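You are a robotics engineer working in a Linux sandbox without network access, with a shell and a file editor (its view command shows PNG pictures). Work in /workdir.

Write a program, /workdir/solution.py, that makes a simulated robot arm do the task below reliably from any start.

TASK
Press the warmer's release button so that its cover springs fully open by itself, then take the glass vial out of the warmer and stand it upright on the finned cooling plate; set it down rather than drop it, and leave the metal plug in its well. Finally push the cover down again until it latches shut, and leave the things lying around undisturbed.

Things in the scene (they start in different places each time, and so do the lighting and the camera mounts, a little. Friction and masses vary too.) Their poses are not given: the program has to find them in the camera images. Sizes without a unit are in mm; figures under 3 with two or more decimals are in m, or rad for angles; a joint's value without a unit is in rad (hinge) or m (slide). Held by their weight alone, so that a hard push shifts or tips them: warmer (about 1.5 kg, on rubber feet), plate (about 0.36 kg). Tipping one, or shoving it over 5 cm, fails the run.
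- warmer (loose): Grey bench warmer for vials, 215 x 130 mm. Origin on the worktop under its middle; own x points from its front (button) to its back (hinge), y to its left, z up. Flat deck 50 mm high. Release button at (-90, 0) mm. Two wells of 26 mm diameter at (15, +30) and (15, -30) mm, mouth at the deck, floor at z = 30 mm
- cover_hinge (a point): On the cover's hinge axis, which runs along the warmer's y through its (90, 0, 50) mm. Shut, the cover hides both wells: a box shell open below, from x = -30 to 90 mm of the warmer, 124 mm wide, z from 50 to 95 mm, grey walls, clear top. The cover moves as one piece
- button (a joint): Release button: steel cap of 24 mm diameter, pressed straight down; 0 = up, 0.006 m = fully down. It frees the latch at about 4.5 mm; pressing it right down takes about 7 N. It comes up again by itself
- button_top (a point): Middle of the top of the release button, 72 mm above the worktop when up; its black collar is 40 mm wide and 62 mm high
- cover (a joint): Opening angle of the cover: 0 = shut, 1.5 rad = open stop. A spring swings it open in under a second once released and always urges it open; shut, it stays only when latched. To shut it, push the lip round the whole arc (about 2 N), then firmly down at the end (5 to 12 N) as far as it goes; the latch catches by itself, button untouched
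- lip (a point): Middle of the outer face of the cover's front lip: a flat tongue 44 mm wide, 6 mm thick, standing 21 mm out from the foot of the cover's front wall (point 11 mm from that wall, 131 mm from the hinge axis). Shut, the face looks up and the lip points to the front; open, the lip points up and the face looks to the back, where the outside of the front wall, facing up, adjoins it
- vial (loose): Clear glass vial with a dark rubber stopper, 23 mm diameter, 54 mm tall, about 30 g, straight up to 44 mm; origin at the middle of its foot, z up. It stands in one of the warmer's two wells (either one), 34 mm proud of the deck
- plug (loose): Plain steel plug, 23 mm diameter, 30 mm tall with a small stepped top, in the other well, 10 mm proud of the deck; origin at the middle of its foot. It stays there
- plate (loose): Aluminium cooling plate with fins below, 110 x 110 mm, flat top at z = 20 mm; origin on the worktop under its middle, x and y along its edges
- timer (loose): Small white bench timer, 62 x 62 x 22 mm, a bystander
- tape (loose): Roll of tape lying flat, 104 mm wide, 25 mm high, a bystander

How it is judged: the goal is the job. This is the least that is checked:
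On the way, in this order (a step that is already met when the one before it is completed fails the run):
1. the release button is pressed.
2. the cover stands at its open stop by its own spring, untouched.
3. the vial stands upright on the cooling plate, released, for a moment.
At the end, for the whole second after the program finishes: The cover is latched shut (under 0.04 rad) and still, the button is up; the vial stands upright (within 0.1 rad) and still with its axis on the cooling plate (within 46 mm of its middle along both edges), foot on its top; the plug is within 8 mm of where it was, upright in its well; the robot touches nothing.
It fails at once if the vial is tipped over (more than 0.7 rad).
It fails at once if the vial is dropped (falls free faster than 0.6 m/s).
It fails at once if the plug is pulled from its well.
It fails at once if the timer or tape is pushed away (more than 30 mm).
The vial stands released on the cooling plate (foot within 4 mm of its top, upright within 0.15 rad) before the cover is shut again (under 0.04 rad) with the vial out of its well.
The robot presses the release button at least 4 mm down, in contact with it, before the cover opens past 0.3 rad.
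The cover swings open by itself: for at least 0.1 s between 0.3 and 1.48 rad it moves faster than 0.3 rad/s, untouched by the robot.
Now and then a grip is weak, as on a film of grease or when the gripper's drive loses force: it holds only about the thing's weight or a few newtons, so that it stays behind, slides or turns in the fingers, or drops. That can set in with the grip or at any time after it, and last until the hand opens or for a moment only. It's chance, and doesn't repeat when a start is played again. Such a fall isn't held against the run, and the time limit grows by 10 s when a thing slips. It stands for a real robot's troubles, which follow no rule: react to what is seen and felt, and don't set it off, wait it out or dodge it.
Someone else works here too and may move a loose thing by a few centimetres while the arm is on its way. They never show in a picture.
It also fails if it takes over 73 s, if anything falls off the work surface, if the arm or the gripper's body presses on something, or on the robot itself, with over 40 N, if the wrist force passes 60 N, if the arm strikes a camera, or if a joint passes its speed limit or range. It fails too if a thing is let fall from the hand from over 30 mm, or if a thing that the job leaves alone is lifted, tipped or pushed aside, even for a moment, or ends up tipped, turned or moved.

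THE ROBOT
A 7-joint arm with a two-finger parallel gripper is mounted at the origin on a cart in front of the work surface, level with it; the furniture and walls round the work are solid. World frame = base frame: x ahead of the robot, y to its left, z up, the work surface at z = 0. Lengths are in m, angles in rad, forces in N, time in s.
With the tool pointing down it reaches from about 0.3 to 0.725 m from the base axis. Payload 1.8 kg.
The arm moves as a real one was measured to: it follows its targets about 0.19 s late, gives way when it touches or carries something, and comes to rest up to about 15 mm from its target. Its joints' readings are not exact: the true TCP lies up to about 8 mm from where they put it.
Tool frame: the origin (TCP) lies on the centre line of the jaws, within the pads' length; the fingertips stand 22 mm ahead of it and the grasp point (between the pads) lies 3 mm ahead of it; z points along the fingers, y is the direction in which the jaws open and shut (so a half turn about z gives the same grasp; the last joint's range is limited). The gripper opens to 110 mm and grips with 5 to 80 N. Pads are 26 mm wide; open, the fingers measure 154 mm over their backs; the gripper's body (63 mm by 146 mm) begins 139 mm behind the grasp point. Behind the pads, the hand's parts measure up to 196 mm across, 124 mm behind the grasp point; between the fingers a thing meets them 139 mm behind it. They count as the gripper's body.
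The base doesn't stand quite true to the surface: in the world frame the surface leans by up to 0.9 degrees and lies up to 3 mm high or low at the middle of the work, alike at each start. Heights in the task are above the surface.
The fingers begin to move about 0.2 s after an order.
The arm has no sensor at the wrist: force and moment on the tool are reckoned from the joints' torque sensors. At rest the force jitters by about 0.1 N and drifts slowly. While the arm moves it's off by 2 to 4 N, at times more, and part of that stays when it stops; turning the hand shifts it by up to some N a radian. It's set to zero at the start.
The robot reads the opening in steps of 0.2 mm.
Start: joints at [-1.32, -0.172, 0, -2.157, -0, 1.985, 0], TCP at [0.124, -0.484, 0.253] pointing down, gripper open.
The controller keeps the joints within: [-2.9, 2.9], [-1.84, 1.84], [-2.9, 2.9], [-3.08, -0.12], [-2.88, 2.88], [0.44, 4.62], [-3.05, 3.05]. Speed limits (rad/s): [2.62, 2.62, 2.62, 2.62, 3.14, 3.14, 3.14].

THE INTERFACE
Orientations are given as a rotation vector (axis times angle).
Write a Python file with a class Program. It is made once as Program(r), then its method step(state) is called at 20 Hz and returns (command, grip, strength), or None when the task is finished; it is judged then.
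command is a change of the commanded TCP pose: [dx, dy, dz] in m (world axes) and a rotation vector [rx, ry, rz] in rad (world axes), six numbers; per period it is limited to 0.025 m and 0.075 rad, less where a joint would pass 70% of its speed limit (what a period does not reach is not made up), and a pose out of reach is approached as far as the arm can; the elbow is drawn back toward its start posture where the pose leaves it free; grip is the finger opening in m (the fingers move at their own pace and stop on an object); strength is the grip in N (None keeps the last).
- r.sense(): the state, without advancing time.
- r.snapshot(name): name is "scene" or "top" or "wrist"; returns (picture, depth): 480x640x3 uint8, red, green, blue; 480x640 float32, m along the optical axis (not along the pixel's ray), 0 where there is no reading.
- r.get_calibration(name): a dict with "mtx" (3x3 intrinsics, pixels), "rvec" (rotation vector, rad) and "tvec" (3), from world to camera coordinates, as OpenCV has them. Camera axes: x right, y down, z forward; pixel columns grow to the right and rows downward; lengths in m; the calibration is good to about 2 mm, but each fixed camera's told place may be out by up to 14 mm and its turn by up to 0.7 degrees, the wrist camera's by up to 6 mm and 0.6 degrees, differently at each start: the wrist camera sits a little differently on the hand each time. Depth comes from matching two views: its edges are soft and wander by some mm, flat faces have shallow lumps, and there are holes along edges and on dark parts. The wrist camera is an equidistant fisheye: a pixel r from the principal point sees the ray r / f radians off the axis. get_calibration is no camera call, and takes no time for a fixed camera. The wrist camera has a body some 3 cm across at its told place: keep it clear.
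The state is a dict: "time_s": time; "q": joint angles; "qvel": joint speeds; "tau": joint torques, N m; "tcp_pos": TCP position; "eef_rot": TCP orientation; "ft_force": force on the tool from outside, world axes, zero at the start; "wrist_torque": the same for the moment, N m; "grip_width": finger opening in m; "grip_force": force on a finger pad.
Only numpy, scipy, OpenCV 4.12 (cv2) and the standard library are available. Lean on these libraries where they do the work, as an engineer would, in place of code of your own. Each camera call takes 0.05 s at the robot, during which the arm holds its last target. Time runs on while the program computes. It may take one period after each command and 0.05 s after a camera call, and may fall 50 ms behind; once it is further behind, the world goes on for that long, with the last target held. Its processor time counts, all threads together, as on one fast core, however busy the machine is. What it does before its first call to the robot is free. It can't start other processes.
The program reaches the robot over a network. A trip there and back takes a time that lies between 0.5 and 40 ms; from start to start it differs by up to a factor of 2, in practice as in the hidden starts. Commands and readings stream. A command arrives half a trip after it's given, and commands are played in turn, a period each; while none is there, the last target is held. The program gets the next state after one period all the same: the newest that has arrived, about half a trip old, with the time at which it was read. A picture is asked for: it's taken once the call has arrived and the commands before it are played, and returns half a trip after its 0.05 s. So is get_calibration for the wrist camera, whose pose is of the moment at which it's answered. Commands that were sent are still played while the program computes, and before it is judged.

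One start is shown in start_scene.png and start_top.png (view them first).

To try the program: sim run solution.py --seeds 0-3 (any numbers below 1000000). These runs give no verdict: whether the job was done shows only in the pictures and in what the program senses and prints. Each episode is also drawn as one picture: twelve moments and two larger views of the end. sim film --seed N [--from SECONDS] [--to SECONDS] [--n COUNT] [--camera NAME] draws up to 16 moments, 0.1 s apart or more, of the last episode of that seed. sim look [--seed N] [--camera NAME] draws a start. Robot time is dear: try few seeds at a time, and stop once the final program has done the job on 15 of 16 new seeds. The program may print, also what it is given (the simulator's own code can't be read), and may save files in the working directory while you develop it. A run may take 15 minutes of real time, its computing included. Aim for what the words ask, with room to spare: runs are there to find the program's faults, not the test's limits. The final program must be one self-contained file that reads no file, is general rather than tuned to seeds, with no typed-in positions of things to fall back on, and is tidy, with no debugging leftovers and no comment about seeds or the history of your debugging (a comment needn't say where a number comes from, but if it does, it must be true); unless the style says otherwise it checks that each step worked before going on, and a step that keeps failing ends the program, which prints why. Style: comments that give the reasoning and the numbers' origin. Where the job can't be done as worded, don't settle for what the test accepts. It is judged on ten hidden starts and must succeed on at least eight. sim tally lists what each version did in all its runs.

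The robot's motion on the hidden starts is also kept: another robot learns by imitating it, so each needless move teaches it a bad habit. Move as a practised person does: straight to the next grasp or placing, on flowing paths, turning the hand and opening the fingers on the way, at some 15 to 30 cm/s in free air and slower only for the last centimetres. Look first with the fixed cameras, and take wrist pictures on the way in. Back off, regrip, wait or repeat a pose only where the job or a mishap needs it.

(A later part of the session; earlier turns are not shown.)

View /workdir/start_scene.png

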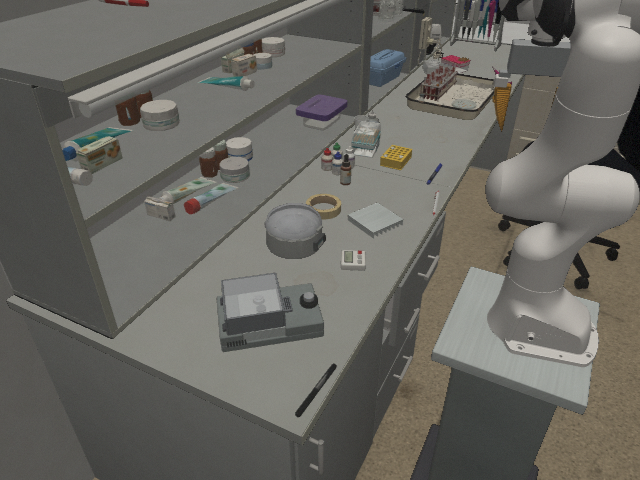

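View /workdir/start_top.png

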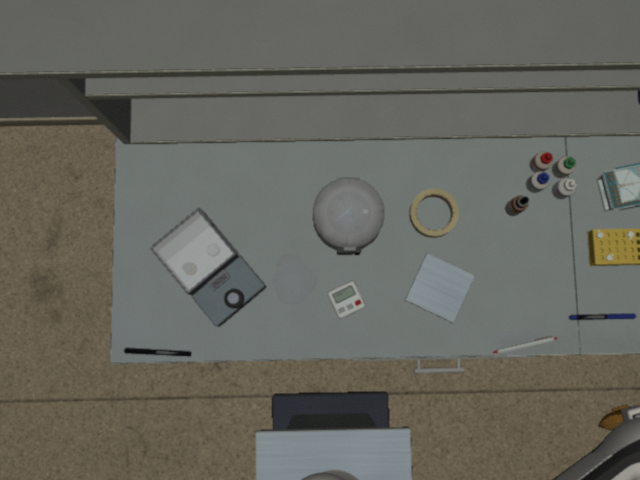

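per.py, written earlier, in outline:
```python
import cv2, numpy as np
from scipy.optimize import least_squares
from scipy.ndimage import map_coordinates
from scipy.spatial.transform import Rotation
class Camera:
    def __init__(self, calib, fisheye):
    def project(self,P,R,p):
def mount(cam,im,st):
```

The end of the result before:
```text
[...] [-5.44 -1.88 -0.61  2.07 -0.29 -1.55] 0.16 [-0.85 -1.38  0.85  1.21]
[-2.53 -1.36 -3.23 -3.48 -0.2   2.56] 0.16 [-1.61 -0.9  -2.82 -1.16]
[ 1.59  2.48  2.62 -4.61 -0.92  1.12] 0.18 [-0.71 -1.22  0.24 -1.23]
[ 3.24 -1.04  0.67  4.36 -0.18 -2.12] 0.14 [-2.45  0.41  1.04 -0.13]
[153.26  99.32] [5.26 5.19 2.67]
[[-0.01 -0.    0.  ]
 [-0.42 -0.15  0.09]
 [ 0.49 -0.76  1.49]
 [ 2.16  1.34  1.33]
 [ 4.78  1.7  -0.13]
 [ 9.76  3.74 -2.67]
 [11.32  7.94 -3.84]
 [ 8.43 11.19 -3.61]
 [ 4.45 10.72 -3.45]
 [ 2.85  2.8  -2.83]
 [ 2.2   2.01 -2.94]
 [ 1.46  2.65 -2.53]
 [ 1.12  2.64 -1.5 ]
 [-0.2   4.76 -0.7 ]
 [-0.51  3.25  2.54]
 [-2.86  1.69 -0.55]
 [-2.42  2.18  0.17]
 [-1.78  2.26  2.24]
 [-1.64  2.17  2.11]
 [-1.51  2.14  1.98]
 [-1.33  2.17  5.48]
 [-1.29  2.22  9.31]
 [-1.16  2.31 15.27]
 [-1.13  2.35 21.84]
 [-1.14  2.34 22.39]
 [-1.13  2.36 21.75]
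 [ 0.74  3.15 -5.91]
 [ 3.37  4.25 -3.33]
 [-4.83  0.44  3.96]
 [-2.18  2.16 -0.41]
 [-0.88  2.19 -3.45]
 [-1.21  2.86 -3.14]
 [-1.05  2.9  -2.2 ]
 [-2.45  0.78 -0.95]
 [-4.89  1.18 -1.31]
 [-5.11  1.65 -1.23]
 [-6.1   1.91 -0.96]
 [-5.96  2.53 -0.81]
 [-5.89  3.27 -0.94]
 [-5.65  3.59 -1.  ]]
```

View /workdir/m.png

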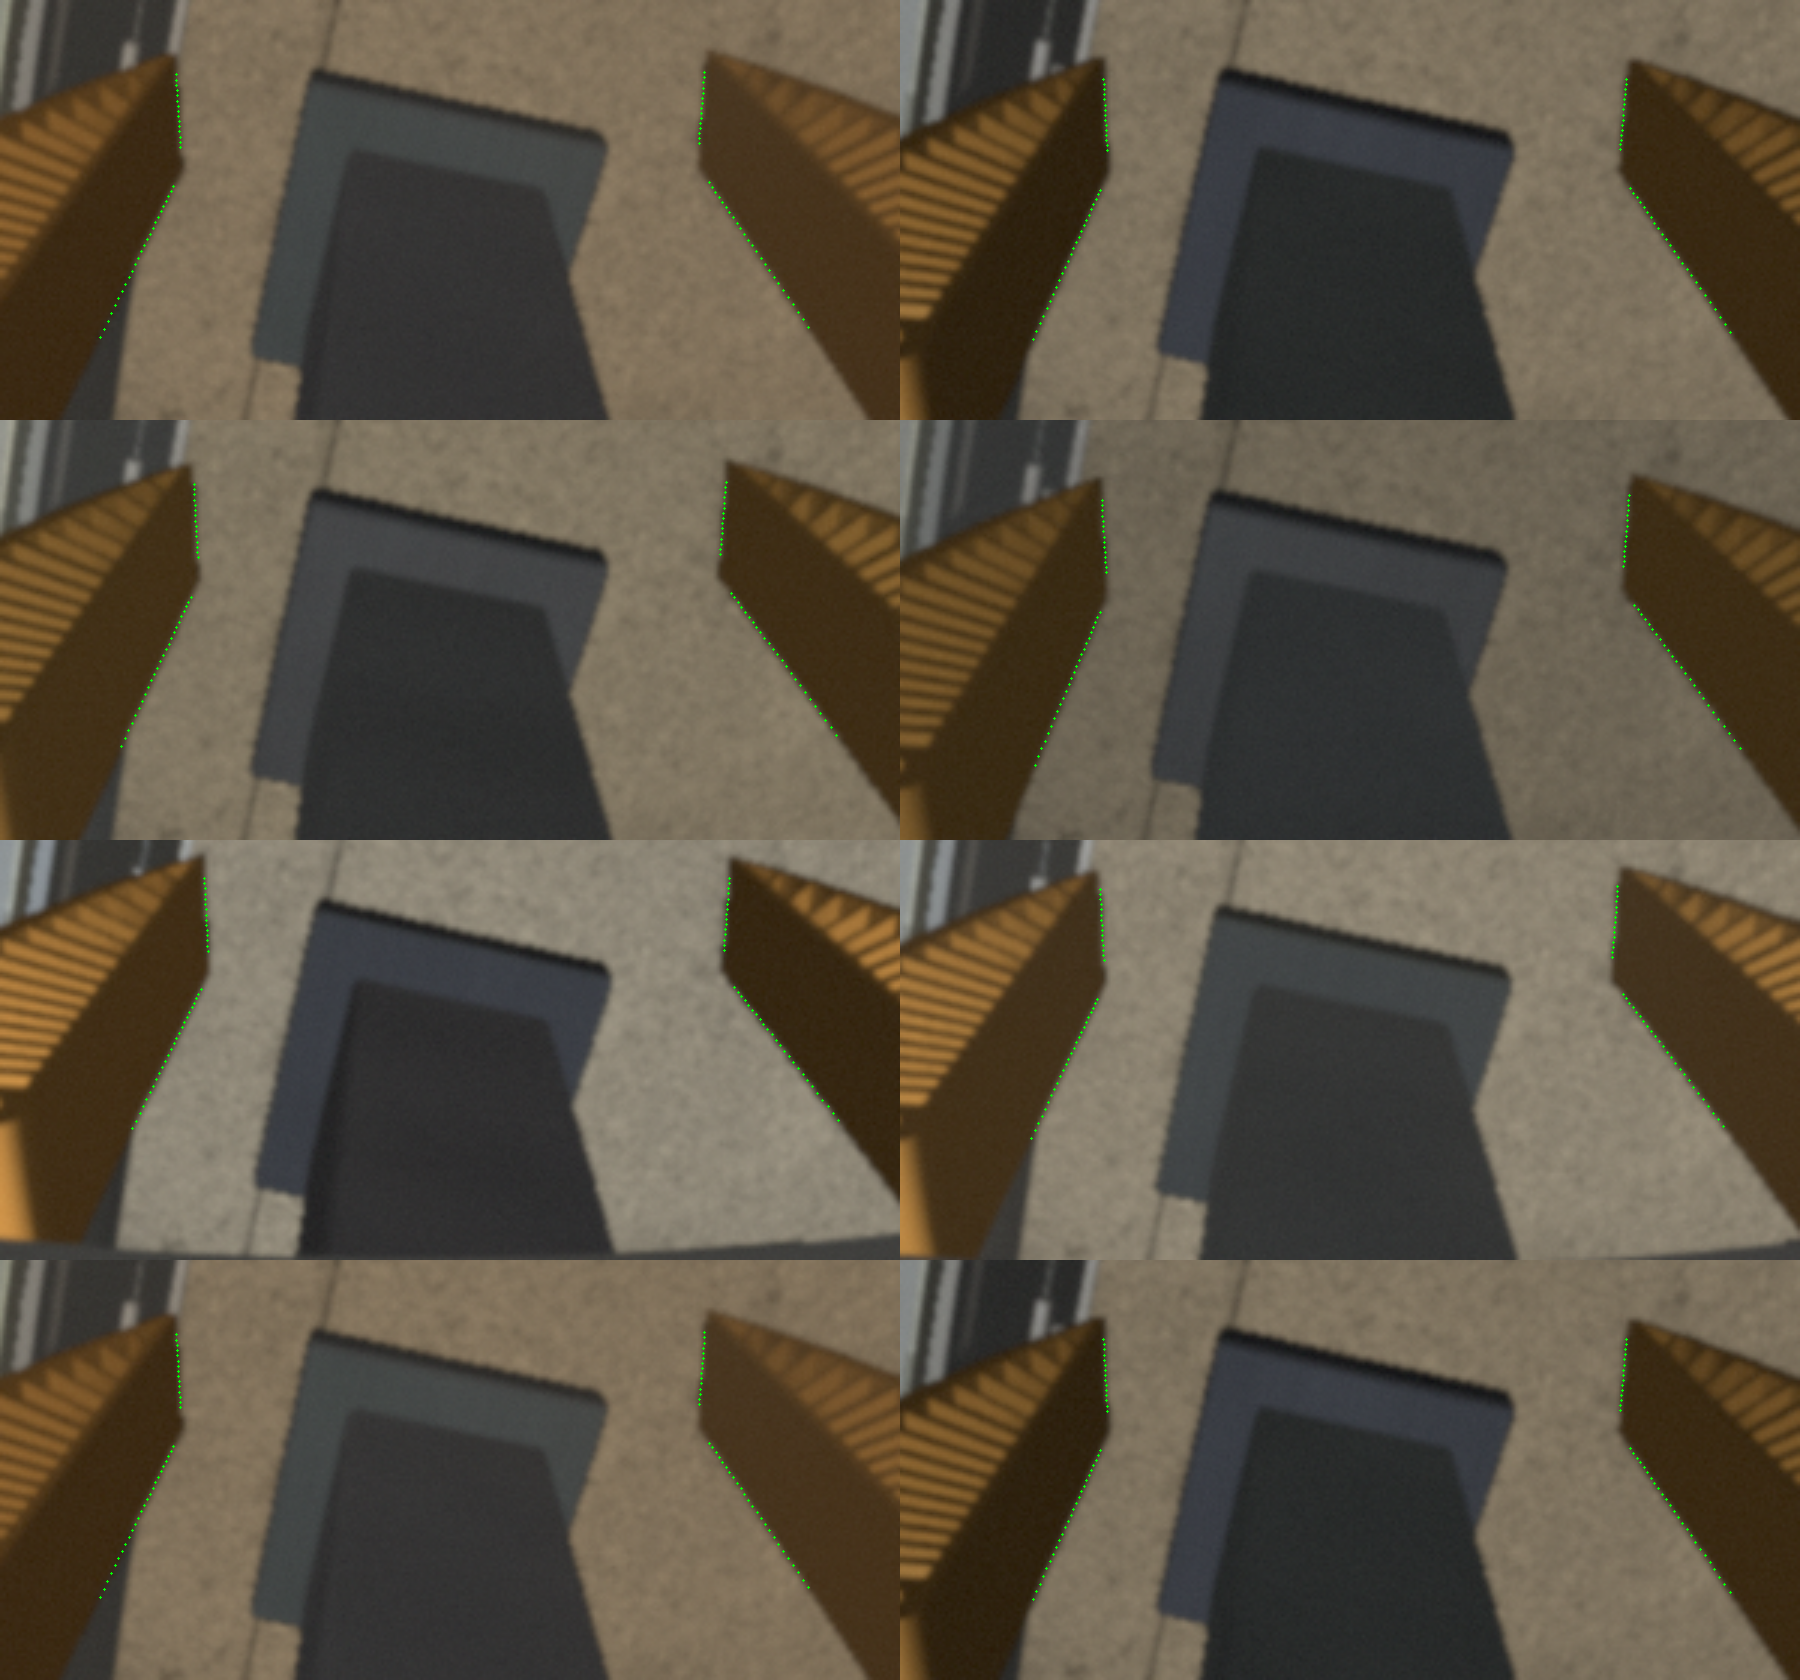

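```bash
cd /workdir; cat > per2.py <<'E'
from per import *
import time
def turn_z(a):
    c,s=np.cos(a),np.sin(a);return np.array([[c,-s,0],[s,c,0],[0,0,1.]])
class Frame:
    def __init__(s,R,p):s.R,s.p=R,np.asarray(p,float)
    def __call__(s,*x):return s.p+s.R@np.array(x,float)
    def local(s,P):return (P-s.p)@s.R
    @property
    def yaw(s):return np.arctan2(s.R[1,0],s.R[0,0])
DECK=(0,.215,.130,.05);SHUT=[DECK,(.03,.12,.124,.095)];OPEN=[DECK,(.104,.045,.124,.1713)];PLATE=[(0,.11,.11,.02)]
class View:
    def __init__(s,cam,pose,depth,hand=None):
        s.cam,s.pose=cam,pose
        d=depth[::2,::2]
        P=(cam.rays[::2,::2]*d[...,None]).reshape(-1,3)@pose.R.T.astype('f4')+pose.p.astype('f4')
        ok=d.ravel()>0
        if hand is not None:
            T=hand.local(P);m=ok&(abs(T[:,0])<.04)&(T[:,2]<TIP+.006)
            ok&=cv2.dilate(m.reshape(d.shape).astype('u1'),np.ones((7,7))).ravel()==0
        Q=P[ok][::7];Q=Q[(Q[:,0]>.25)&(Q[:,0]<.73)&(abs(Q[:,1])<.6)&(abs(Q[:,2])<.04)]
        A=np.c_[Q[:,:2],np.ones(len(Q))];k=np.array([0,0,np.median(Q[:,2])])
        for tol in(.012,.008,.005,.004):
            m=abs(Q[:,2]-A@k)<tol;k=np.linalg.lstsq(A[m],Q[m,2],rcond=None)[0]
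        s.table=Frame(Rotation.from_rotvec([k[1],-k[0],0]).as_matrix(),[0,0,k[2]])
        s.P=P[ok]
        s.h=np.where(ok,(P-s.table.p)@s.table.R[:,2],9).reshape(d.shape).astype('f4')
    def heights(s,fr,z,nx,ny,cell):
        x,y=np.meshgrid(np.arange(-nx,nx+1)*cell,np.arange(-ny,ny+1)*cell)
        G=np.dstack([x,y,np.full_like(x,z)])@fr.R.T+fr.p
        uv=(s.cam.project(G,s.pose.R,s.pose.p)/2).astype('f4')
        return cv2.remap(s.h,uv,None,cv2.INTER_NEAREST,borderValue=9)
    def match(s,faces,fr,reach,turns,cell):
        best=(-np.inf,)
        half=max(np.hypot(abs(f[0])+f[1]/2,f[2]/2) for f in faces)+.012
        n=int((reach+half)/cell);m=int(reach/cell)
        E=[]
        for f in faces:
            h=s.heights(fr,f[3],n,n,cell)-f[3]
            E.append(np.where(h<.012,np.clip((h+.008)/.003,-1,1),0).astype('f4'))
        sc=[]
        for a in turns:
            tot=0
            for (x,l,w,z),e in zip(faces,E):
                R=turn_z(a)[:2,:2];M=np.c_[R,n+R@[x/cell-n,-n]]
                e=cv2.warpAffine(e,M,e.shape,flags=cv2.INTER_LINEAR|cv2.WARP_INVERSE_MAP)
                on=np.maximum(e,0)
                box=lambda im,g:cv2.boxFilter(im,-1,(2*round((l+g)/2/cell-.5)+1,2*round((w+g)/2/cell-.5)+1),normalize=False)
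                tot=tot+box(e+on,0)-box(on,.024)
            tot=cv2.GaussianBlur(tot,(0,0),1.2)[n-m:n+m+1,n-m:n+m+1]
            _,v,_,(i,j)=cv2.minMaxLoc(tot)
            sc.append(v)
            if v>best[0]:best=(v,a,i-m,j-m)
        v,a,i,j=best;R=fr.R@turn_z(a)
        return Frame(R,fr.p+R@[i*cell,j*cell,0])
    def judge(s,faces,fr):
        out=[]
        for x,l,w,z in faces:
            h=s.heights(Frame(fr.R,fr(x,0,0)),z,int(l/2/.004)-1,int(w/2/.004)-1,.004)-z
            on=abs(h)<.008;out.append((on.mean(),(h<-.008).mean(),np.median(h[on])*1000 if on.any() else 0))
        return np.array(out)
    def find(s,faces,guess=None):
        if guess is None:
            fr=s.match(faces,Frame(s.table.R,s.table(.3,0,0)),.5,np.arange(0,2*np.pi if len(faces)>1 else np.pi/2,.13),.006)
        else:
            p=s.table.local(guess.p);fr=Frame(s.table.R@turn_z(guess.yaw),s.table(p[0],p[1],0))
        fr=s.match(faces,fr,.06,np.linspace(-.3,.3,13),.004)
        fr=s.match(faces,fr,.006,np.linspace(-.04,.04,9),.0012)
        return fr
if __name__=='__main__':
    import pickle,glob
    np.set_printoptions(precision=2,suppress=True)
    for f in sorted(glob.glob('d/cap*')):
        o=pickle.load(open(f,'rb'));im,d,c=o['top'];cam=Camera(c,False);t=time.time();v=View(cam,Frame(cam.R,cam.p),d)
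        for F in(SHUT,PLATE):
            fr=v.find(F);print(fr.p*1000,round(fr.yaw,3),v.judge(F,fr).ravel(),round(time.time()-t,3))
    log,pics=pickle.load(open('d/ex_1114.pkl','rb'))
    cam=Camera(pics[0][4],True);(Rm,pm),*_=mount(cam,pics[0][2],pics[0][5])
    tc=Camera(pics[1][4],False);v=View(tc,Frame(tc.R,tc.p),pics[1][3]);W=v.find(SHUT);PL=v.find(PLATE);print(W.p*1000,W.yaw,PL.p*1000)
    for tag,n,im,d,c,s0,s1 in pics[2:]:
        if n!='wrist':continue
        for u in ((0,1) if np.linalg.norm(s1['tcp_pos']-s0['tcp_pos'])>.002 else (1,)):
            st=(s0,s1)[u];H=Frame(Rotation.from_rotvec(st['eef_rot']).as_matrix(),st['tcp_pos'])
            t=time.time();v=View(cam,Frame(H.R@Rm,H(*pm)),d,H);t1=time.time()-t
            F=PLATE if tag=='plate' else SHUT if tag in('approach','hover') else OPEN
            fr=v.find(F,PL if tag=='plate' else W);t2=time.time()-t
            L=fr.local(v.P);m=(abs(L[:,0]-.015)<.02)&(abs(L[:,1])<.05)&(abs(L[:,2]-.084)<.006)
            print(tag,u,fr.p*1000,round(fr.yaw,3),fr.R[:2,2]*1000,v.judge(F,fr).ravel(),round(t1,3),round(t2,3),(m.sum(),L[m].mean(0)*1000,(fr(*L[m].mean(0)))*1000) if F is OPEN and m.any() else '')
E
OMP_NUM_THREADS=1 python3 per2.py
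```

```text
[480.43 318.32  -4.95] 0.82 [0.3  0.   1.11 0.97 0.01 1.56] 0.073
[ 440.71 -274.86   -6.55] 1.15 [ 0.99  0.01 -0.21] 0.086
[493.64 207.62  12.4 ] 0.45 [ 0.29  0.01  1.77  0.95  0.04 -0.26] 0.068
[ 454.74 -268.09   12.66] 0.56 [ 0.97  0.02 -0.86] 0.081
[477.14 183.4    3.24] 0.66 [0.29 0.01 0.18 0.97 0.02 0.58] 0.068
[ 440.02 -235.2     9.05] 1.34 [ 0.99  0.01 -1.16] 0.081
[503.59 199.16   6.25] 0.41 [0.29 0.   2.2  0.96 0.03 0.93] 0.065
[ 416.82 -221.41    8.02] 0.45 [0.97 0.02 0.13] 0.077
[502.88 278.39  -2.49] 0.51 [0.3  0.   1.32 0.96 0.02 0.72] 0.069
[ 457.08 -196.96    0.12] 1.45 [0.97 0.01 1.13] 0.081
[501.65 242.13 -16.01] 0.42 [0.28 0.01 0.6  0.98 0.01 0.76] 0.069
[ 441.54 -174.76  -14.95] 0.54 [0.96 0.02 0.56] 0.082
[493.48 207.99  12.15] 0.43002815476487555 [ 452.74 -268.38   12.5 ]
approach 0 [489.21 198.31   1.53] 0.46 [-18.67  13.69] [0.31 0.   0.77 0.99 0.   0.8 ] 0.005 0.027 
approach 1 [478.76 216.7   -0.64] 0.5 [-19.16  12.85] [0.31 0.   0.76 1.   0.   0.84] 0.006 0.025 
approach 0 [490.03 202.79   2.76] 0.46 [-20.07  10.85] [0.26 0.   0.81 1.   0.   0.81] 0.005 0.025 
approach 1 [483.74 214.9    1.31] 0.49 [-20.28  10.63] [0.26 0.   0.75 1.   0.   0.82] 0.005 0.025 
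approach 1 [490.02 206.26   3.46] 0.45 [-21.04   7.28] [0.27 0.   0.71 1.   0.   0.81] 0.005 0.025 
hover 1 [491.19 206.61   3.49] 0.46 [-21.3    7.74] [0.25 0.   0.81 1.   0.   0.83] 0.005 0.027 
hold 1 [487.88 205.19   3.23] 0.46 [-20.87   7.15] [0.85 0.   0.67 0.   0.   0.  ] 0.005 0.028 (np.int64(237), array([ 17.21, -29.02,  84.08]), array([514.42, 187.44,  88.01]))
up 0 [504.58 212.91   2.48] 0.45 [-20.59   8.24] [0.93 0.   0.79 0.   0.   0.  ] 0.006 0.029 (np.int64(133), array([  1.32, -29.86,  83.96]), array([517.03, 187.3 ,  86.92]))
up 1 [505.88 213.59  11.72] 0.46 [-24.83   6.64] [0.93 0.   0.78 0.   0.   0.  ] 0.005 0.028 (np.int64(133), array([  1.08, -30.02,  83.96]), array([518.09, 187.73,  96.18]))
vial 1 [492.28 204.46   2.89] 0.46 [-22.41   7.11] [0.45 0.   0.71 1.   0.   0.82] 0.005 0.028 (np.int64(47), array([ 21.  , -30.79,  83.4 ]), array([522.88, 186.79,  87.12]))
vial2 1 [490.94 204.67   2.42] 0.45 [-21.58   8.47] [0.43 0.   0.71 1.   0.   0.97] 0.005 0.028 (np.int64(164), array([ 15.94, -30.28,  83.99]), array([516.65, 185.06,  87.15]))
plate 0 [ 474.43 -282.52    6.46] 0.54 [-18.67  14.  ] [0.81 0.   0.07] 0.005 0.011 
plate 1 [ 459.03 -301.65    7.09] 0.52 [-17.52  15.11] [0.8  0.   0.06] 0.005 0.011 
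plate 0 [ 469.21 -284.86    6.11] 0.58 [-15.88  16.62] [0.73 0.   0.09] 0.006 0.012 
plate 1 [ 457.78 -299.59    6.43] 0.54 [-15.35  16.37] [0.73 0.   0.02] 0.005 0.011 
plate 1 [ 464.6  -287.56    5.63] 0.58 [-13.53  17.71] [ 0.94  0.   -0.  ] 0.006 0.011 
back 0 [492.78 198.39   1.39] 0.46 [-21.59  11.51] [0.66 0.   0.74 0.98 0.   1.07] 0.005 0.028 (np.int64(79), array([ 15.13, -29.14,  83.74]), array([517.46, 179.96,  85.9 ]))
back 1 [486.4  213.15   4.59] 0.49 [-22.09  11.5 ] [0.66 0.   0.73 0.96 0.   0.94] 0.005 0.028 (np.int64(79), array([ 15.56, -29.97,  83.74]), array([512.37, 195.  ,  89.14]))
back 1 [493.6  204.65   2.93] 0.46 [-21.9    8.97] [0.44 0.   0.66 1.   0.   1.02] 0.005 0.025 (np.int64(79), array([ 14.71, -30.34,  83.62]), array([518.41, 184.76,  87.3 ]))
lip 1 [496.37 202.96   2.12] 0.45 [-23.66   9.15] [0.   0.   0.   0.39 0.   1.57] 0.004 0.024
```

```bash
cd /workdir; cat > solution.py <<'E'
"""Open the warmer, stand its vial on the cooling plate, and shut the warmer again.

The top camera gives the first, rough places of the warmer and the plate. Every approach is
then corrected by wrist pictures taken on the way in: they measure the thing against the hand
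itself, so the errors of the joints and of the fixed cameras drop out, and a thing that somebody
has moved is noticed. Presses and the set-down end on the felt force.

Lengths are in m. Sizes of things and of the hand come from the task description, unless they
are said to be measured.
"""
from collections import deque, namedtuple

import cv2
import numpy as np
from scipy.interpolate import BSpline
from scipy.ndimage import map_coordinates
from scipy.optimize import least_squares
from scipy.spatial.transform import Rotation

norm = np.linalg.norm
UP = np.array([0.0, 0.0, 1.0])

# The hand. Paths are planned for the middle of the fingertips.
TIP = 0.022                          # fingertips ahead of the TCP
PAD = 0.013                          # half the pads' width
DOWN = np.diag([1.0, -1.0, -1.0])    # fingers down, jaws along a thing's y, camera on its +x side
JAWS_CLEAR = 0.052                   # 14 mm either side of the vial, and well short of the plug
GRIP_FORCE = 25.0                    # N; ample for 30 g

# The motion.
PERIOD = 0.05
CRUISE = 0.28                        # m/s in free air
ACCEL, BRAKE = 0.8, 0.5              # m/s^2; ACCEL also bounds the pull in a bend
ARM_DELAY, ARM_LAG = 0.14, 0.09      # s; dead time and time constant, from a logged motion
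CRASH_FORCE = 30.0                   # N; half of what the wrist may take
TRIES = 3

# The warmer, in its own frame.
BUTTON_X, BUTTON_Z = -0.090, 0.072
HINGE_X, DECK_Z = 0.090, 0.050
WALL_R, LIP_R = 0.120, 0.141         # cover's front wall and the lip's edge, from the hinge
LIP_THICK = 0.006
OPEN_ANGLE = 1.5
WELL_X, WELL_Y, WELL_FLOOR = 0.015, 0.030, 0.030
PLATE_Z = 0.020
VIAL_HEIGHT, VIAL_WIDTH = 0.054, 0.023
GRIP_HEIGHT = 0.025                  # tips above the vial's foot: 5 mm over the deck

# Things are recognised by their level faces: middle along x, length, width, height.
Face = namedtuple("Face", "x length width z")
WARMER_SHUT = (Face(0.030, 0.120, 0.124, 0.095), Face(0.0, 0.215, 0.130, DECK_Z))
# Open, the cover's front wall lies on top and its back wall prolongs the deck.
WARMER_OPEN = (Face(0.104, 0.045, 0.124, 0.1713), Face(0.013, 0.241, 0.130, DECK_Z))
PLATE = (Face(0.0, 0.110, 0.110, PLATE_Z),)


class Failure(Exception):
    """The job can't go on; the text says why."""


def about_z(angle):
    return Rotation.from_rotvec(angle * UP).as_matrix()


def turn_between(start, end):
    """Rotation vector, in world axes, that takes one rotation matrix to another."""
    return Rotation.from_matrix(end @ start.T).as_rotvec()


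def turned(R, rotvec):
    return Rotation.from_rotvec(rotvec).as_matrix() @ R


def limited(vector, length):
    return vector * min(1.0, length / max(norm(vector), 1e-12))


class Frame:
    """A pose. Calling it with local coordinates gives the point in the world."""

    def __init__(self, R, p):
        self.R, self.p = R, np.array(p, float)

    def __call__(self, x, y, z):
        return self.p + self.R @ (x, y, z)

    def local(self, points):
        return (points - self.p) @ self.R

    @property
    def yaw(self):
        return np.arctan2(self.R[1, 0], self.R[0, 0])


def tip_frame(state):
    R = Rotation.from_rotvec(state["eef_rot"]).as_matrix()
    return Frame(R, state["tcp_pos"] + TIP * R[:, 2])


# ---------------------------------------------------------------------------------- seeing

class Camera:
    """Lens model and told pose. Depth is used at every second pixel, which is fine enough."""

    def __init__(self, calibration, fisheye):
        self.focal, self.centre = calibration["mtx"][0, 0], calibration["mtx"][:2, 2]
        self.fisheye = fisheye
        R = Rotation.from_rotvec(calibration["rvec"]).as_matrix().T
        self.pose = Frame(R, -R @ calibration["tvec"])
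        v, u = np.mgrid[:480:2, :640:2]
        xy = (np.dstack([u, v]) - self.centre) / self.focal
        if fisheye:
            angle = norm(xy, axis=2, keepdims=True) + 1e-9
            xy *= np.tan(angle) / angle
        self.rays = np.dstack([xy, np.ones(u.shape)])

    def project(self, points, pose):
        q = pose.local(points)
        r = np.hypot(q[..., 0], q[..., 1]) + 1e-9
        scale = np.arctan2(r, q[..., 2]) / r if self.fisheye else 1 / q[..., 2]
        return q[..., :2] * (self.focal * scale)[..., None] + self.centre


def calibrate_mount(camera, picture, state):
    """The wrist camera's pose in the fingertip frame, from the outline of the open pads.

    Its told pose can be 6 mm out, as much as the room there is for the fingers on the lip. The
    pads' tip edges and far long edges are known lines, so the pose is shifted until they fall
    on the picture's edges. The brown fingers stand out best in the blue channel.
    """
    hand = tip_frame(state)
    told = Frame(hand.R.T @ camera.pose.R, hand.local(camera.pose.p))
    sides = state["grip_width"] / 2 * np.array([-1, 1])
    tips = [(x, y, 0) for y in sides for x in np.linspace(-0.008, 0.008, 15)]
    flanks = [(-PAD, y, z) for y in sides for z in np.linspace(-0.072, -0.010, 25)]
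    points = np.array(tips + flanks)
    outward = np.array([(0, 0, 1)] * len(tips) + [(-1, 0, 0)] * len(flanks))
    along = np.cross(outward, (0, 1, 0))
    blue = cv2.GaussianBlur(picture[..., 2].astype(np.float32), (0, 0), 0.8)

    def pose(x):
        return Frame(turned(told.R, x[3:]), told.p + x[:3])

    def misfit(x, edges, normal):
        # Pixels off the edges, and a weak pull toward the told pose.
        off = ((camera.project(points, pose(x)) - edges) * normal).sum(1)
        return np.r_[off, x[:3] / 0.006, x[3:] / 0.004]

    x = np.zeros(6)
    for reach in (16, 6, 3):
        pixels, ahead, outside = (camera.project(points + 0.001 * d, pose(x))
                                  for d in (0, along, outward))
        normal = (ahead - pixels)[:, ::-1] * (1, -1)
        normal *= (np.sign(((outside - pixels) * normal).sum(1)) / norm(normal, axis=1))[:, None]
        steps = np.arange(-reach, reach, 0.25)
        within, before, after = (
            map_coordinates(blue, (pixels[:, None] + (steps + o)[:, None] * normal[:, None]).T[::-1],
                            order=1).T for o in (-3, -1, 1))
        rise = after - before
        if reach > 3:                # while far off, prefer edges that rise out of the dark pad
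            rise /= within + 10
        edges = pixels + steps[rise.argmax(1)][:, None] * normal
        fit = least_squares(misfit, x, args=(edges, normal), loss="soft_l1", f_scale=0.5,
                            x_scale=0.003)
        x = fit.x
    if np.median(abs(fit.fun[:-6])) > 1.0:
        raise Failure("the fingers' outline is not found in the wrist picture")
    return pose(x)


class View:
    """One depth picture, as heights above the worktop seen in that same picture."""

    HIDDEN = 9.0                     # stands for the height where there is no reading, or the hand

    def __init__(self, camera, pose, depth, hand=None):
        self.camera, self.pose, self.hand = camera, pose, hand
        depth = depth[::2, ::2]
        points = (camera.rays * depth[..., None]) @ pose.R.T + pose.p
        good = depth > 0
        self.points = points[good]
        if hand is not None:
            local = hand.local(points)
            own = good & (abs(local[..., 0]) < 0.04) & (local[..., 2] < 0.006)
            good &= cv2.dilate(own.astype(np.uint8), np.ones((7, 7))) == 0    # with its soft edge
        self.table = self.fit_worktop(points[good][::7])
        self.height = np.where(good, self.table.local(points)[..., 2], self.HIDDEN).astype(np.float32)

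    @staticmethod
    def fit_worktop(points):
        """Plane through the low points within the arm's reach, shedding outliers step by step."""
        points = points[(points[:, 0] > 0.25) & (points[:, 0] < 0.73) & (abs(points[:, 2]) < 0.04)]
        if len(points) < 200:
            raise Failure("the worktop is not in view")
        A, z = np.c_[points[:, :2], np.ones(len(points))], points[:, 2]
        plane = np.array([0, 0, np.median(z)])
        for band in (0.012, 0.008, 0.005, 0.004):
            near = abs(z - A @ plane) < band
            plane = np.linalg.lstsq(A[near], z[near], rcond=None)[0]
        return Frame(turned(np.eye(3), [plane[1], -plane[0], 0]), plane[2] * UP)

    def on_table(self, point, yaw):
        x, y, _ = self.table.local(point)
        return Frame(self.table.R @ about_z(yaw), self.table(x, y, 0))

    def relief(self, frame, z, nx, ny, cell):
        """For a level grid at height z: how far above it each cell's line of sight ends.

        About 0: a face is there. Below: the camera sees through, so none is. Above: hidden.
        """
        x, y = np.meshgrid(np.arange(-nx, nx + 1) * cell, np.arange(-ny, ny + 1) * cell)
        grid = np.dstack([x, y, np.full_like(x, z)]) @ frame.R.T + frame.p
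        pixels = (self.camera.project(grid, self.pose) / 2).astype(np.float32)
        return cv2.remap(self.height, pixels, None, cv2.INTER_NEAREST, borderValue=self.HIDDEN) - z

    def match(self, faces, frame, reach, turns, cell):
        """The pose near `frame` at which the faces cover most cells at their heights, fewest
        see-through cells, and end where the seen faces end. Hidden cells count for nothing."""
        rim = 0.012
        m = int(reach / cell)
        n = m + int((max(np.hypot(abs(f.x) + f.length / 2, f.width / 2) for f in faces) + rim) / cell)
        votes = []
        for face in faces:
            above = self.relief(frame, face.z, n, n, cell)
            votes.append(np.where(above < 0.012, np.clip((above + 0.008) / 0.003, -1, 1), 0))

        def summed(image, face, margin):
            size = [2 * int(side / 2 / cell + margin / cell) + 1 for side in (face.length, face.width)]
            return cv2.boxFilter(image, -1, size, normalize=False)

        results = []
        for turn in turns:
            R, score = about_z(turn), 0
            for face, vote in zip(faces, votes):
                shift = n + R[:2, :2] @ (face.x / cell - n, -n)
                vote = cv2.warpAffine(vote, np.c_[R[:2, :2], shift], vote.shape,
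                                      flags=cv2.INTER_LINEAR | cv2.WARP_INVERSE_MAP)
                present = np.maximum(vote, 0)
                score = score + summed(vote + present, face, 0) - summed(present, face, rim)
            score = cv2.GaussianBlur(score, (0, 0), 1.2)[n - m:n + m + 1, n - m:n + m + 1]
            _, best, _, (i, j) = cv2.minMaxLoc(score)
            results.append((best, turn, (i - m) * cell, (j - m) * cell))
        _, turn, x, y = max(results)
        R = frame.R @ about_z(turn)
        return Frame(R, frame.p + R @ (x, y, 0))

    def shares(self, face, frame):
        """The shares of a face that are seen to be there, and seen to be missing."""
        cell = 0.003
        above = self.relief(Frame(frame.R, frame(face.x, 0, 0)), face.z,
                            int(face.length / 2 / cell) - 1, int(face.width / 2 / cell) - 1, cell)
        return np.mean(abs(above) < 0.008), np.mean(above < -0.008)

    def find(self, faces, guess=None):
        """Pose of the thing with these faces: near a guess, or anywhere in reach. Else None."""
        if guess is None:
            frame = self.match(faces, self.on_table(np.array([0.3, 0, 0]), 0), 0.5,
                               np.arange(-np.pi, np.pi, 0.13), 0.006)
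        else:
            frame = self.on_table(guess.p, guess.yaw)
        frame = self.match(faces, frame, 0.07, np.linspace(-0.3, 0.3, 13), 0.004)
        frame = self.match(faces, frame, 0.006, np.linspace(-0.04, 0.04, 9), 0.0012)
        there, missing = np.transpose([self.shares(face, frame) for face in faces])
        return frame if there[0] > 0.4 and missing.max() < 0.12 else None

    def find_standing_vial(self, near, floor, reach):
        """Foot of a vial that stands at height `floor` near a point, by its stopper. Else None."""
        stopper = Face(0.0, 0.016, 0.016, floor + VIAL_HEIGHT)
        frame = self.match([stopper], self.on_table(near, 0), reach, [0], 0.002)
        local = frame.local(self.points)
        top = local[(norm(local[:, :2], axis=1) < 0.016) & (abs(local[:, 2] - stopper.z) < 0.005)]
        if len(top) < 15 or not 0.010 < np.ptp(top[:, :2], axis=0).min() < 0.027:
            return None
        return frame(*top[:, :2].mean(0), np.median(top[:, 2]) - VIAL_HEIGHT)

    def held_stopper(self):
        """Top of what is between the pads, in the fingertip frame. Else None."""
        local = self.hand.local(self.points)
        local = local[(abs(local[:, 0]) < 0.03) & (abs(local[:, 1]) < 0.006)
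                      & (local[:, 2] > -0.06) & (local[:, 2] < 0.006)]
        if len(local) < 15:
            return None
        return np.median(local[local[:, 2] < np.percentile(local[:, 2], 10) + 0.004], axis=0)


# ---------------------------------------------------------------------------------- moving

class Path:
    """A smooth curve guided by a polygon, with the speed that its bends and its end allow."""

    SAMPLES = 150

    def __init__(self, points, speed, end_speed):
        degree = min(2, len(points) - 1)
        knots = np.r_[[0] * degree, np.linspace(0, 1, len(points) - degree + 1), [1] * degree]
        self.u = np.linspace(0, 1, self.SAMPLES)
        self.at = BSpline(knots, np.array(points), degree)
        chords = np.diff(self.at(self.u), axis=0)
        lengths = norm(chords, axis=1) + 1e-9
        self.s = np.r_[0, np.cumsum(lengths)]
        bend = norm(np.diff(chords / lengths[:, None], axis=0), axis=1) / lengths[1:]
        squared = np.r_[speed ** 2, np.minimum(speed ** 2, ACCEL / (bend + 1e-9)), end_speed ** 2]
        # No point may be passed faster than allows braking for every later one.
        ramp = 2 * BRAKE * self.s
        self.speed = np.sqrt(np.maximum(np.minimum.accumulate((squared + ramp)[::-1])[::-1] - ramp, 0))


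class Arm:
    """Makes the fingertips follow `goal`. Its motions are generators that yield once a period.

    The arm ends up some mm off its commands. That error is what remains between its readings
    and a plain lag model fed with the commands, and it is taken off the next ones. In contact
    the correction is held, as it would otherwise build up force.
    """

    def __init__(self, state):
        self.state, self.hand = state, tip_frame(state)
        self.goal = Frame(self.hand.R, self.hand.p)
        self.speed = 0.0
        self.opening = state["grip_width"]
        self.model = Frame(self.hand.R, state["tcp_pos"])
        self.sent = deque([(-np.inf, self.model)], maxlen=20)
        self.error = np.zeros(6)
        self.held_until = 0.0
        self.forces = deque([state["ft_force"]], maxlen=8)

    @property
    def time(self):
        return self.state["time_s"]

    def update(self, state):
        before, self.state, self.hand = self.time, state, tip_frame(state)
        self.forces.append(state["ft_force"])
        if norm(state["ft_force"]) > CRASH_FORCE:
            raise Failure("the hand has run into something")
        pieces = 3
        span = (self.time - before) / pieces
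        share = 1 - np.exp(-span / ARM_LAG)
        for t in before + span * (np.arange(pieces) + 0.5) - ARM_DELAY:
            target = next((pose for when, pose in reversed(self.sent) if when <= t), self.sent[0][1])
            self.model = Frame(turned(self.model.R, share * turn_between(self.model.R, target.R)),
                               self.model.p + share * (target.p - self.model.p))
        if self.time >= self.held_until:
            error = np.r_[state["tcp_pos"] - self.model.p, turn_between(self.model.R, self.hand.R)]
            self.error += 0.22 * (error - self.error)
            self.error = np.r_[limited(self.error[:3], 0.02), limited(self.error[3:], 0.06)]

    def command(self):
        last = self.sent[-1][1]
        move = limited(self.goal(0, 0, -TIP) - self.error[:3] - last.p, 0.0245)
        turn = limited(turn_between(last.R, turned(self.goal.R, -self.error[3:])), 0.07)
        self.sent.append((self.time, Frame(turned(last.R, turn), last.p + move)))
        return np.r_[move, turn], self.opening, GRIP_FORCE

    def hold_correction(self, seconds=0.35):
        self.held_until = self.time + seconds

    def lift_force(self, samples=2):
        return np.mean([force[2] for force in self.forces][-samples:])

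    def glide(self, route, attitude, speed=CRUISE, end_speed=0.0, events=(), abort=None):
        """Follow a curve, turning to `attitude()` on the way. False if `abort()` cut it short.

        `route()` gives the guiding points from the latest estimates. Each event (distance left,
        action) is called on the way, mostly to take a picture; the curve is then laid anew and
        the step between old and new is blended out.
        """
        start, events = self.goal.p, list(events)
        path = Path([start, *route()], speed, end_speed)
        u, slack = 0.0, np.zeros(3)
        while u < 1 or norm(slack) > 0.0005:
            if abort and abort():
                return False
            done = np.interp(u, path.u, path.s)
            left = path.s[-1] - done
            if events and left <= events[0][0]:
                events.pop(0)[1]()
                path = Path([start, *route()], speed, end_speed)
                slack = self.goal.p - path.at(u)
                done = np.interp(u, path.u, path.s)
                left = path.s[-1] - done
            allowed = np.interp(done + self.speed * PERIOD / 2, path.s, path.speed)
            # A large correction slows the approach, so that it is made before arriving.
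            allowed = min(allowed, 0.04 * left / (norm(slack) + 1e-6))
            self.speed = max(min(allowed, self.speed + ACCEL * PERIOD), 0.015)
            stride = self.speed * PERIOD
            u = np.interp(done + stride, path.s, path.u)
            slack -= limited(0.3 * slack, 0.12 * PERIOD)
            share = min(1.0, stride / max(0.85 * left, 1e-6))
            turn = limited(share * turn_between(self.goal.R, attitude()), 1.1 * PERIOD)
            self.goal = Frame(turned(self.goal.R, turn), path.at(u) + slack)
            yield
        for _, action in events:
            action()
        self.speed = end_speed
        return True

    def press(self, direction, speed, travel, felt):
        """Push on until `felt()`, at most by `travel`. Returns whether it was felt."""
        for _ in range(int(travel / speed / PERIOD)):
            if felt():
                break
            self.hold_correction()
            self.goal = Frame(self.goal.R, self.goal.p + direction * speed * PERIOD)
            yield
        self.speed = 0.0
        return felt()

    def unload(self):
        """Take back the part of the goal that lies inside the thing pressed on."""
        self.hold_correction(0.45)
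        self.goal = Frame(self.goal.R, np.r_[self.goal.p[:2], self.hand.p[2]])
        self.speed = 0.0

    def wait(self, seconds, until=lambda: False):
        end = self.time + seconds
        while self.time < end - 1e-3 and not until():
            yield
        return until()


# ---------------------------------------------------------------------------------- the job

def fingertips_on_lip(angle):
    """Fingertips' (x, z) in the warmer's frame while they hold the cover at this angle.

    The hand stays upright, so its 26 mm wide tip edge lies across the notch between the lip and
    the front wall. Its back corner is kept 7 mm from the wall, since a push there would shove
    the warmer: at the end that is the middle of the 40 mm gap between wall and button collar.
    At first the edge's front corner bears on the lip; later the lip's rim bears on the edge.
    """
    cos, sin = np.cos(angle), np.sin(angle)
    out = WALL_R + 0.007
    over = LIP_THICK + min(2 * PAD * sin, (LIP_R - out) * np.tan(angle))
    return HINGE_X - out * cos + over * sin - PAD, DECK_Z + out * sin + over * cos


class Program:
    def __init__(self, r):
        self.r = r
        self.arm = Arm(r.sense())
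        self.job = self.run()

    def step(self, state):
        try:
            self.arm.update(state)
            next(self.job)
        except StopIteration:
            print("Done: the vial stands on the plate and the cover is latched.")
            return None
        except Failure as reason:
            print(f"Stopped at {state['time_s']:.1f} s: {reason}.")
            return None
        return self.arm.command()

    def run(self):
        self.survey()
        yield
        yield from self.insist(self.open_cover, "the cover does not spring open")
        yield from self.insist(self.move_vial, "the vial can't be stood on the plate")
        yield from self.insist(self.shut_cover, "the cover does not latch")

    def insist(self, action, complaint):
        for _ in range(TRIES):
            trouble = yield from action()
            if trouble is None:
                return
            print(f"At {self.arm.time:.1f} s: {trouble}.")
        raise Failure(f"{complaint} ({TRIES} tries)")

    # ------------------------------------------------------------------ looking

    def survey(self):
        """Calibrate the wrist camera and find the warmer and the plate from above."""
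        self.wrist = Camera(self.r.get_calibration("wrist"), fisheye=True)
        self.mount = calibrate_mount(self.wrist, self.r.snapshot("wrist")[0], self.arm.state)
        self.top = Camera(self.r.get_calibration("top"), fisheye=False)
        for _ in range(TRIES):
            view = View(self.top, self.top.pose, self.r.snapshot("top")[1])
            self.warmer, self.plate = view.find(WARMER_SHUT), view.find(PLATE)
            if self.warmer and self.plate:
                break
        else:
            raise Failure(f"the {'plate' if self.warmer else 'warmer'} is not found")
        # Everything else that stands on the worktop, for the carrying height.
        others = view.table.local(view.points[(abs(self.warmer.local(view.points)[:, :2])
                                               > (0.125, 0.085)).any(1)])
        self.clutter = others[(others[:, 2] > 0.01) & (others[:, 2] < 0.2)]
        # The top camera's height is less sure than the worktop's, which lies near z = 0.
        self.warmer.p[2] = self.plate.p[2] = 0.0

    def look(self):
        """A wrist view. It is taken 0.05 s before the reading that follows it."""
        before = self.r.sense()
        depth = self.r.snapshot("wrist")[1]
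        after = self.r.sense()
        share = np.clip(1 - 0.047 / max(after["time_s"] - before["time_s"], 1e-3), 0, 1)
        a, b = tip_frame(before), tip_frame(after)
        hand = Frame(turned(a.R, share * turn_between(a.R, b.R)), a.p + share * (b.p - a.p))
        return View(self.wrist, Frame(hand.R @ self.mount.R, hand(*self.mount.p)), depth, hand)

    def see_warmer(self, faces):
        found = self.look().find(faces, self.warmer)
        self.warmer, self.seen = found or self.warmer, found is not None

    def see_vial_in_warmer(self):
        """Update the vial's place, and the warmer's too if the open cover's top is in view."""
        view = self.look()
        found = view.find(WARMER_OPEN, self.warmer)
        self.warmer, self.cover_open = found or self.warmer, found is not None
        vial = view.find_standing_vial(self.warmer(WELL_X, 0, 0), WELL_FLOOR, WELL_Y + 0.035)
        self.seen = vial is not None
        if self.seen:
            self.vial = vial

    def see_plate(self):
        """Update the plate's place and how the vial sits in the fingers."""
        view = self.look()
        found = view.find(PLATE, self.plate)
        self.plate, self.seen = found or self.plate, found is not None
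        self.see_grip(view)

    def see_grip(self, view):
        stopper = view.held_stopper()
        if stopper is not None:
            self.hang = stopper[2] + VIAL_HEIGHT

    # ------------------------------------------------------------------ the steps
    # Each returns None when it has worked, or else what went wrong.

    def open_cover(self):
        arm = self.arm

        def over_button(height):
            return self.warmer(BUTTON_X, 0, BUTTON_Z + height)

        # From afar the way bulges outward, as the arm can't pass nearer than 0.3 m to its base.
        start, bulge = arm.goal.p, []
        if norm(over_button(0) - start) > 0.3:
            middle = (start + over_button(0.1)) / 2
            bulge = [middle * np.r_[[max(1, 0.42 / norm(middle[:2]))] * 2, 1]]
        arm.opening = 0.0
        yield from arm.glide(
            lambda: [*bulge, over_button(0.075), over_button(0.03), over_button(0.008)],
            lambda: self.warmer.R @ DOWN, end_speed=0.05,
            events=[(left, lambda: self.see_warmer(WARMER_SHUT)) for left in (0.15, 0.02)])
        if not self.seen:
            yield from self.rise(0.05)
            return "the shut warmer is not seen from the hand"

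        # The button bottoms at 7 N. The arm lags, so the force still grows a few N after the stop.
        rest = arm.lift_force(8)
        yield from arm.press(-self.warmer.R[:, 2], 0.05, 0.06, lambda: arm.lift_force() - rest > 8.5)
        yield from arm.wait(0.1)
        arm.unload()
        yield from arm.glide(lambda: [over_button(0.035)], lambda: self.warmer.R @ DOWN, end_speed=0.1)
        for _ in range(8):           # the cover needs up to a second to get out of the way
            self.see_vial_in_warmer()
            if self.seen:
                return None
            yield from arm.wait(0.15)
        return "the vial is not in sight after pressing the button"

    def move_vial(self):
        trouble = yield from self.pick_from_well()
        if trouble is None:
            trouble = yield from self.set_on_plate()
        return trouble

    def pick_from_well(self):
        arm = self.arm

        def over_vial(height):
            return self.vial + self.warmer.R[:, 2] * (GRIP_HEIGHT + height)

        arm.opening = JAWS_CLEAR
        rest = arm.lift_force(8)
        arrived = yield from arm.glide(
            lambda: [over_vial(0.065), over_vial(0.025), over_vial(0)],
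            lambda: self.warmer.R @ DOWN, speed=0.2,
            events=[(0.03, self.see_vial_in_warmer)],
            abort=lambda: not self.seen or arm.lift_force() - rest > 9)
        if not (arrived and self.cover_open):
            yield from self.rise(0.06)
            self.see_vial_in_warmer()
            return "no free way down to the vial, or the cover is not fully open"
        # The fingers start 0.2 s after the order, by when the hand has come to rest.
        yield from arm.wait(1.0, lambda: norm(arm.hand.p - arm.goal.p) < 0.004)
        arm.opening = 0.0
        yield from arm.wait(0.2)
        arm.hold_correction(1.0)
        yield from arm.wait(1.0, lambda: arm.state["grip_force"] > 0.6 * GRIP_FORCE)
        self.hang = GRIP_HEIGHT
        if not self.holding():
            arm.opening = JAWS_CLEAR
            yield from arm.wait(0.3)
            yield from self.rise(0.05)
            self.see_vial_in_warmer()
            return "the fingers have missed the vial"
        return None

    def holding(self):
        return 0.012 < self.arm.state["grip_width"] < VIAL_WIDTH + 0.004

    def set_on_plate(self):
        arm = self.arm
        start, up = arm.goal.p, self.warmer.R[:, 2]
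        # The foot passes 20 mm over the button and over whatever stands along the way.
        way = np.linspace(start[:2], self.plate.p[:2], 30)
        near = (norm(self.clutter[:, None, :2] - way, axis=2) < 0.045).any(1)
        level = np.max(self.clutter[near, 2], initial=BUTTON_Z) + 0.02 + self.hang
        top = start + up * (level - start[2])
        heading = limited(np.r_[way[-1] - way[0], 0], 0.07)

        def over_plate(height):
            return self.plate(0, 0, PLATE_Z + self.hang + height)

        # Facing away from the base keeps the plate ahead of the fingers, in the camera's view.
        def attitude():
            facing = np.arctan2(self.plate.p[1], self.plate.p[0])
            return self.plate.R @ about_z(facing - self.plate.yaw) @ DOWN

        arm.hold_correction(0.5)
        arrived = yield from arm.glide(
            lambda: [start + 0.01 * up, top, top + heading, np.r_[self.plate.p[:2], level],
                     over_plate(0.025), over_plate(0.006)],
            attitude, end_speed=0.03,
            events=[(0.14, self.see_plate), (0.02, self.see_plate)],
            abort=lambda: not self.holding())
        if not arrived:
            raise Failure("lost")

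        rest = arm.lift_force(6)
        yield from arm.press(-self.plate.R[:, 2], 0.03, 0.025, lambda: arm.lift_force() - rest > 3)
        arm.opening = JAWS_CLEAR
        arm.unload()
        yield from arm.wait(1.0, lambda: arm.state["grip_width"] > VIAL_WIDTH + 0.008)
        self.vial = arm.hand(0, 0, self.hang)
        yield from arm.glide(lambda: [over_plate(0.05)], attitude, end_speed=0.2)
        vial = self.look().find_standing_vial(self.vial, PLATE_Z, 0.03)
        if vial is None:
            raise Failure("not standing")
        self.vial = vial
        return None

    def shut_cover(self):
        arm = self.arm

        def at(x, z):
            return self.warmer(x, 0, z)

        def attitude():
            return self.warmer.R @ DOWN

        def shut_fingers():
            arm.opening = 0.0

        # The fingertips come down 9 mm behind the lip, whose rim stands 191 mm high.
        x, z = fingertips_on_lip(OPEN_ANGLE)
        x, z = x + 0.009, z + 0.003
        start = arm.goal.p
        side = np.sign(self.warmer.local(start)[1])
        yield from arm.glide(
            lambda: [start + 0.07 * UP, self.warmer(x - 0.05, 0.13 * side, z + 0.05),
                     at(x, z + 0.045), at(x, z + 0.012), at(x, z)],
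            attitude,
            events=[(0.4, shut_fingers)] + [(left, lambda: self.see_warmer(WARMER_OPEN))
                                            for left in (0.17, 0.07)])
        yield from arm.wait(0.6, lambda: norm(arm.hand.p - arm.goal.p) < 0.005)
        rest = arm.lift_force(4)
        arc = [at(*fingertips_on_lip(angle)) for angle in np.linspace(OPEN_ANGLE, 0.05, 14)]
        yield from arm.glide(lambda: arc, attitude, speed=0.15, end_speed=0.05)
        # The latch takes up to 12 N; the lagging arm adds a few N to this.
        yield from arm.press(-self.warmer.R[:, 2], 0.05, 0.06, lambda: arm.lift_force() - rest > 14)
        yield from arm.wait(0.2)
        yield from self.rise(0.06)
        self.see_warmer(WARMER_SHUT)
        return None if self.seen else "the cover has come open again"

    def rise(self, height):
        arm = self.arm
        arm.unload()
        end, attitude = arm.goal.p + height * self.warmer.R[:, 2], arm.goal.R
        yield from arm.glide(lambda: [end], lambda: attitude)
        yield from arm.wait(0.25)
E
cat > hook.py <<'E'

import pickle, os, sys
_P=Program
class _R:
    def __init__(s,r,pics): s.r=r;s.pics=pics
    def sense(s): return s.r.sense()
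    def get_calibration(s,n): return s.r.get_calibration(n)
    def snapshot(s,n):
        o=s.r.snapshot(n);s.pics.append([n,s.r.sense()['time_s'],o[0],o[1],None]);return o
class Program(_P):
    def __init__(s,r):
        s.pics=[];s.log=[];super().__init__(_R(r,s.pics))
    def look(s):
        v=super().look();s.pics[-1][4]=(v.pose.R,v.pose.p,v.hand.R,v.hand.p);return v
    def step(s,st):
        try: o=super().step(st)
        except Exception:
            import traceback;print(traceback.format_exc());o=None
        g=s.job;names=[]
        while g is not None and getattr(g,'gi_frame',None): names.append(g.gi_code.co_name);g=g.gi_yieldfrom
        a=s.arm;F=lambda f:(f.R,f.p.copy()) if f is not None else None
        s.log.append(dict(st=st,tag='/'.join(n for n in names[2:]),goal=a.goal.p.copy(),hand=a.hand.p.copy(),err=a.error.copy(),W=F(getattr(s,'warmer',None)),P=F(getattr(s,'plate',None)),vial=getattr(s,'vial',None),hang=getattr(s,'hang',None),op=a.opening,np=len(s.pics)))
        if o is None:
            s.r.snapshot('scene')
            pickle.dump((s.log,s.pics,s.r.get_calibration('top'),s.r.get_calibration('wrist')),open(f'd/run_{os.getpid()}.pkl','wb'));print('log',os.getpid())
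        return o
E
cat > go.sh <<'E'
cat solution.py hook.py $2 > dev.py; sim run dev.py --seeds $1
E
cat > show.py <<'E'
import pickle,sys,numpy as np
np.set_printoptions(precision=1,suppress=True,linewidth=200)
log,pics,*_=pickle.load(open(f'd/run_{sys.argv[1]}.pkl','rb'))
a,b,k=[float(x) for x in (sys.argv[2:]+[0,99,2][len(sys.argv)-2:])]
last=0
for i,l in enumerate(log):
    s=l['st'];new=l['np']!=last;last=l['np']
    if not a<=s['time_s']<=b or (i%k and not new):continue
    R,p=l['W'];n='W'
    if np.linalg.norm(l['hand']-l['P'][1])<np.linalg.norm(l['hand']-p):R,p=l['P'];n='P'
    v=np.linalg.norm(l['hand']-log[i-1]['hand'])/(s['time_s']-log[i-1]['st']['time_s'])
    print('%.2f'%s['time_s'],l['tag'],n,(l['goal']-p)@R*1e3,(l['hand']-p)@R*1e3,'v%.2f'%v,'e',l['err'][:3]*1e3,'F',s['ft_force'],'%.1f %.1f'%(s['grip_width']*1e3,s['grip_force']),*(('PIC',p*1e3,l['vial'] is not None and (l['vial']-p)@R*1e3,l['hang'] and round(l['hang']*1e3,1)) if new else ()))
E
bash go.sh 2
```

```text
seed 2: ran (12.72 s, 0.11 s of it while the program computed)
  peaks (forces smoothed over 0.04 s; joint_speed as a share of its limit): {'wrist_N': 17.75, 'joint_speed': 0.26}; upsets: ['plate was moved 19 mm at 9.3 s']
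  printed:
    Stopped at 11.3 s: not standing.
    log 1251
seed 2 drawn, picture: /workdir/pics/film_9_2.png
1 run
```

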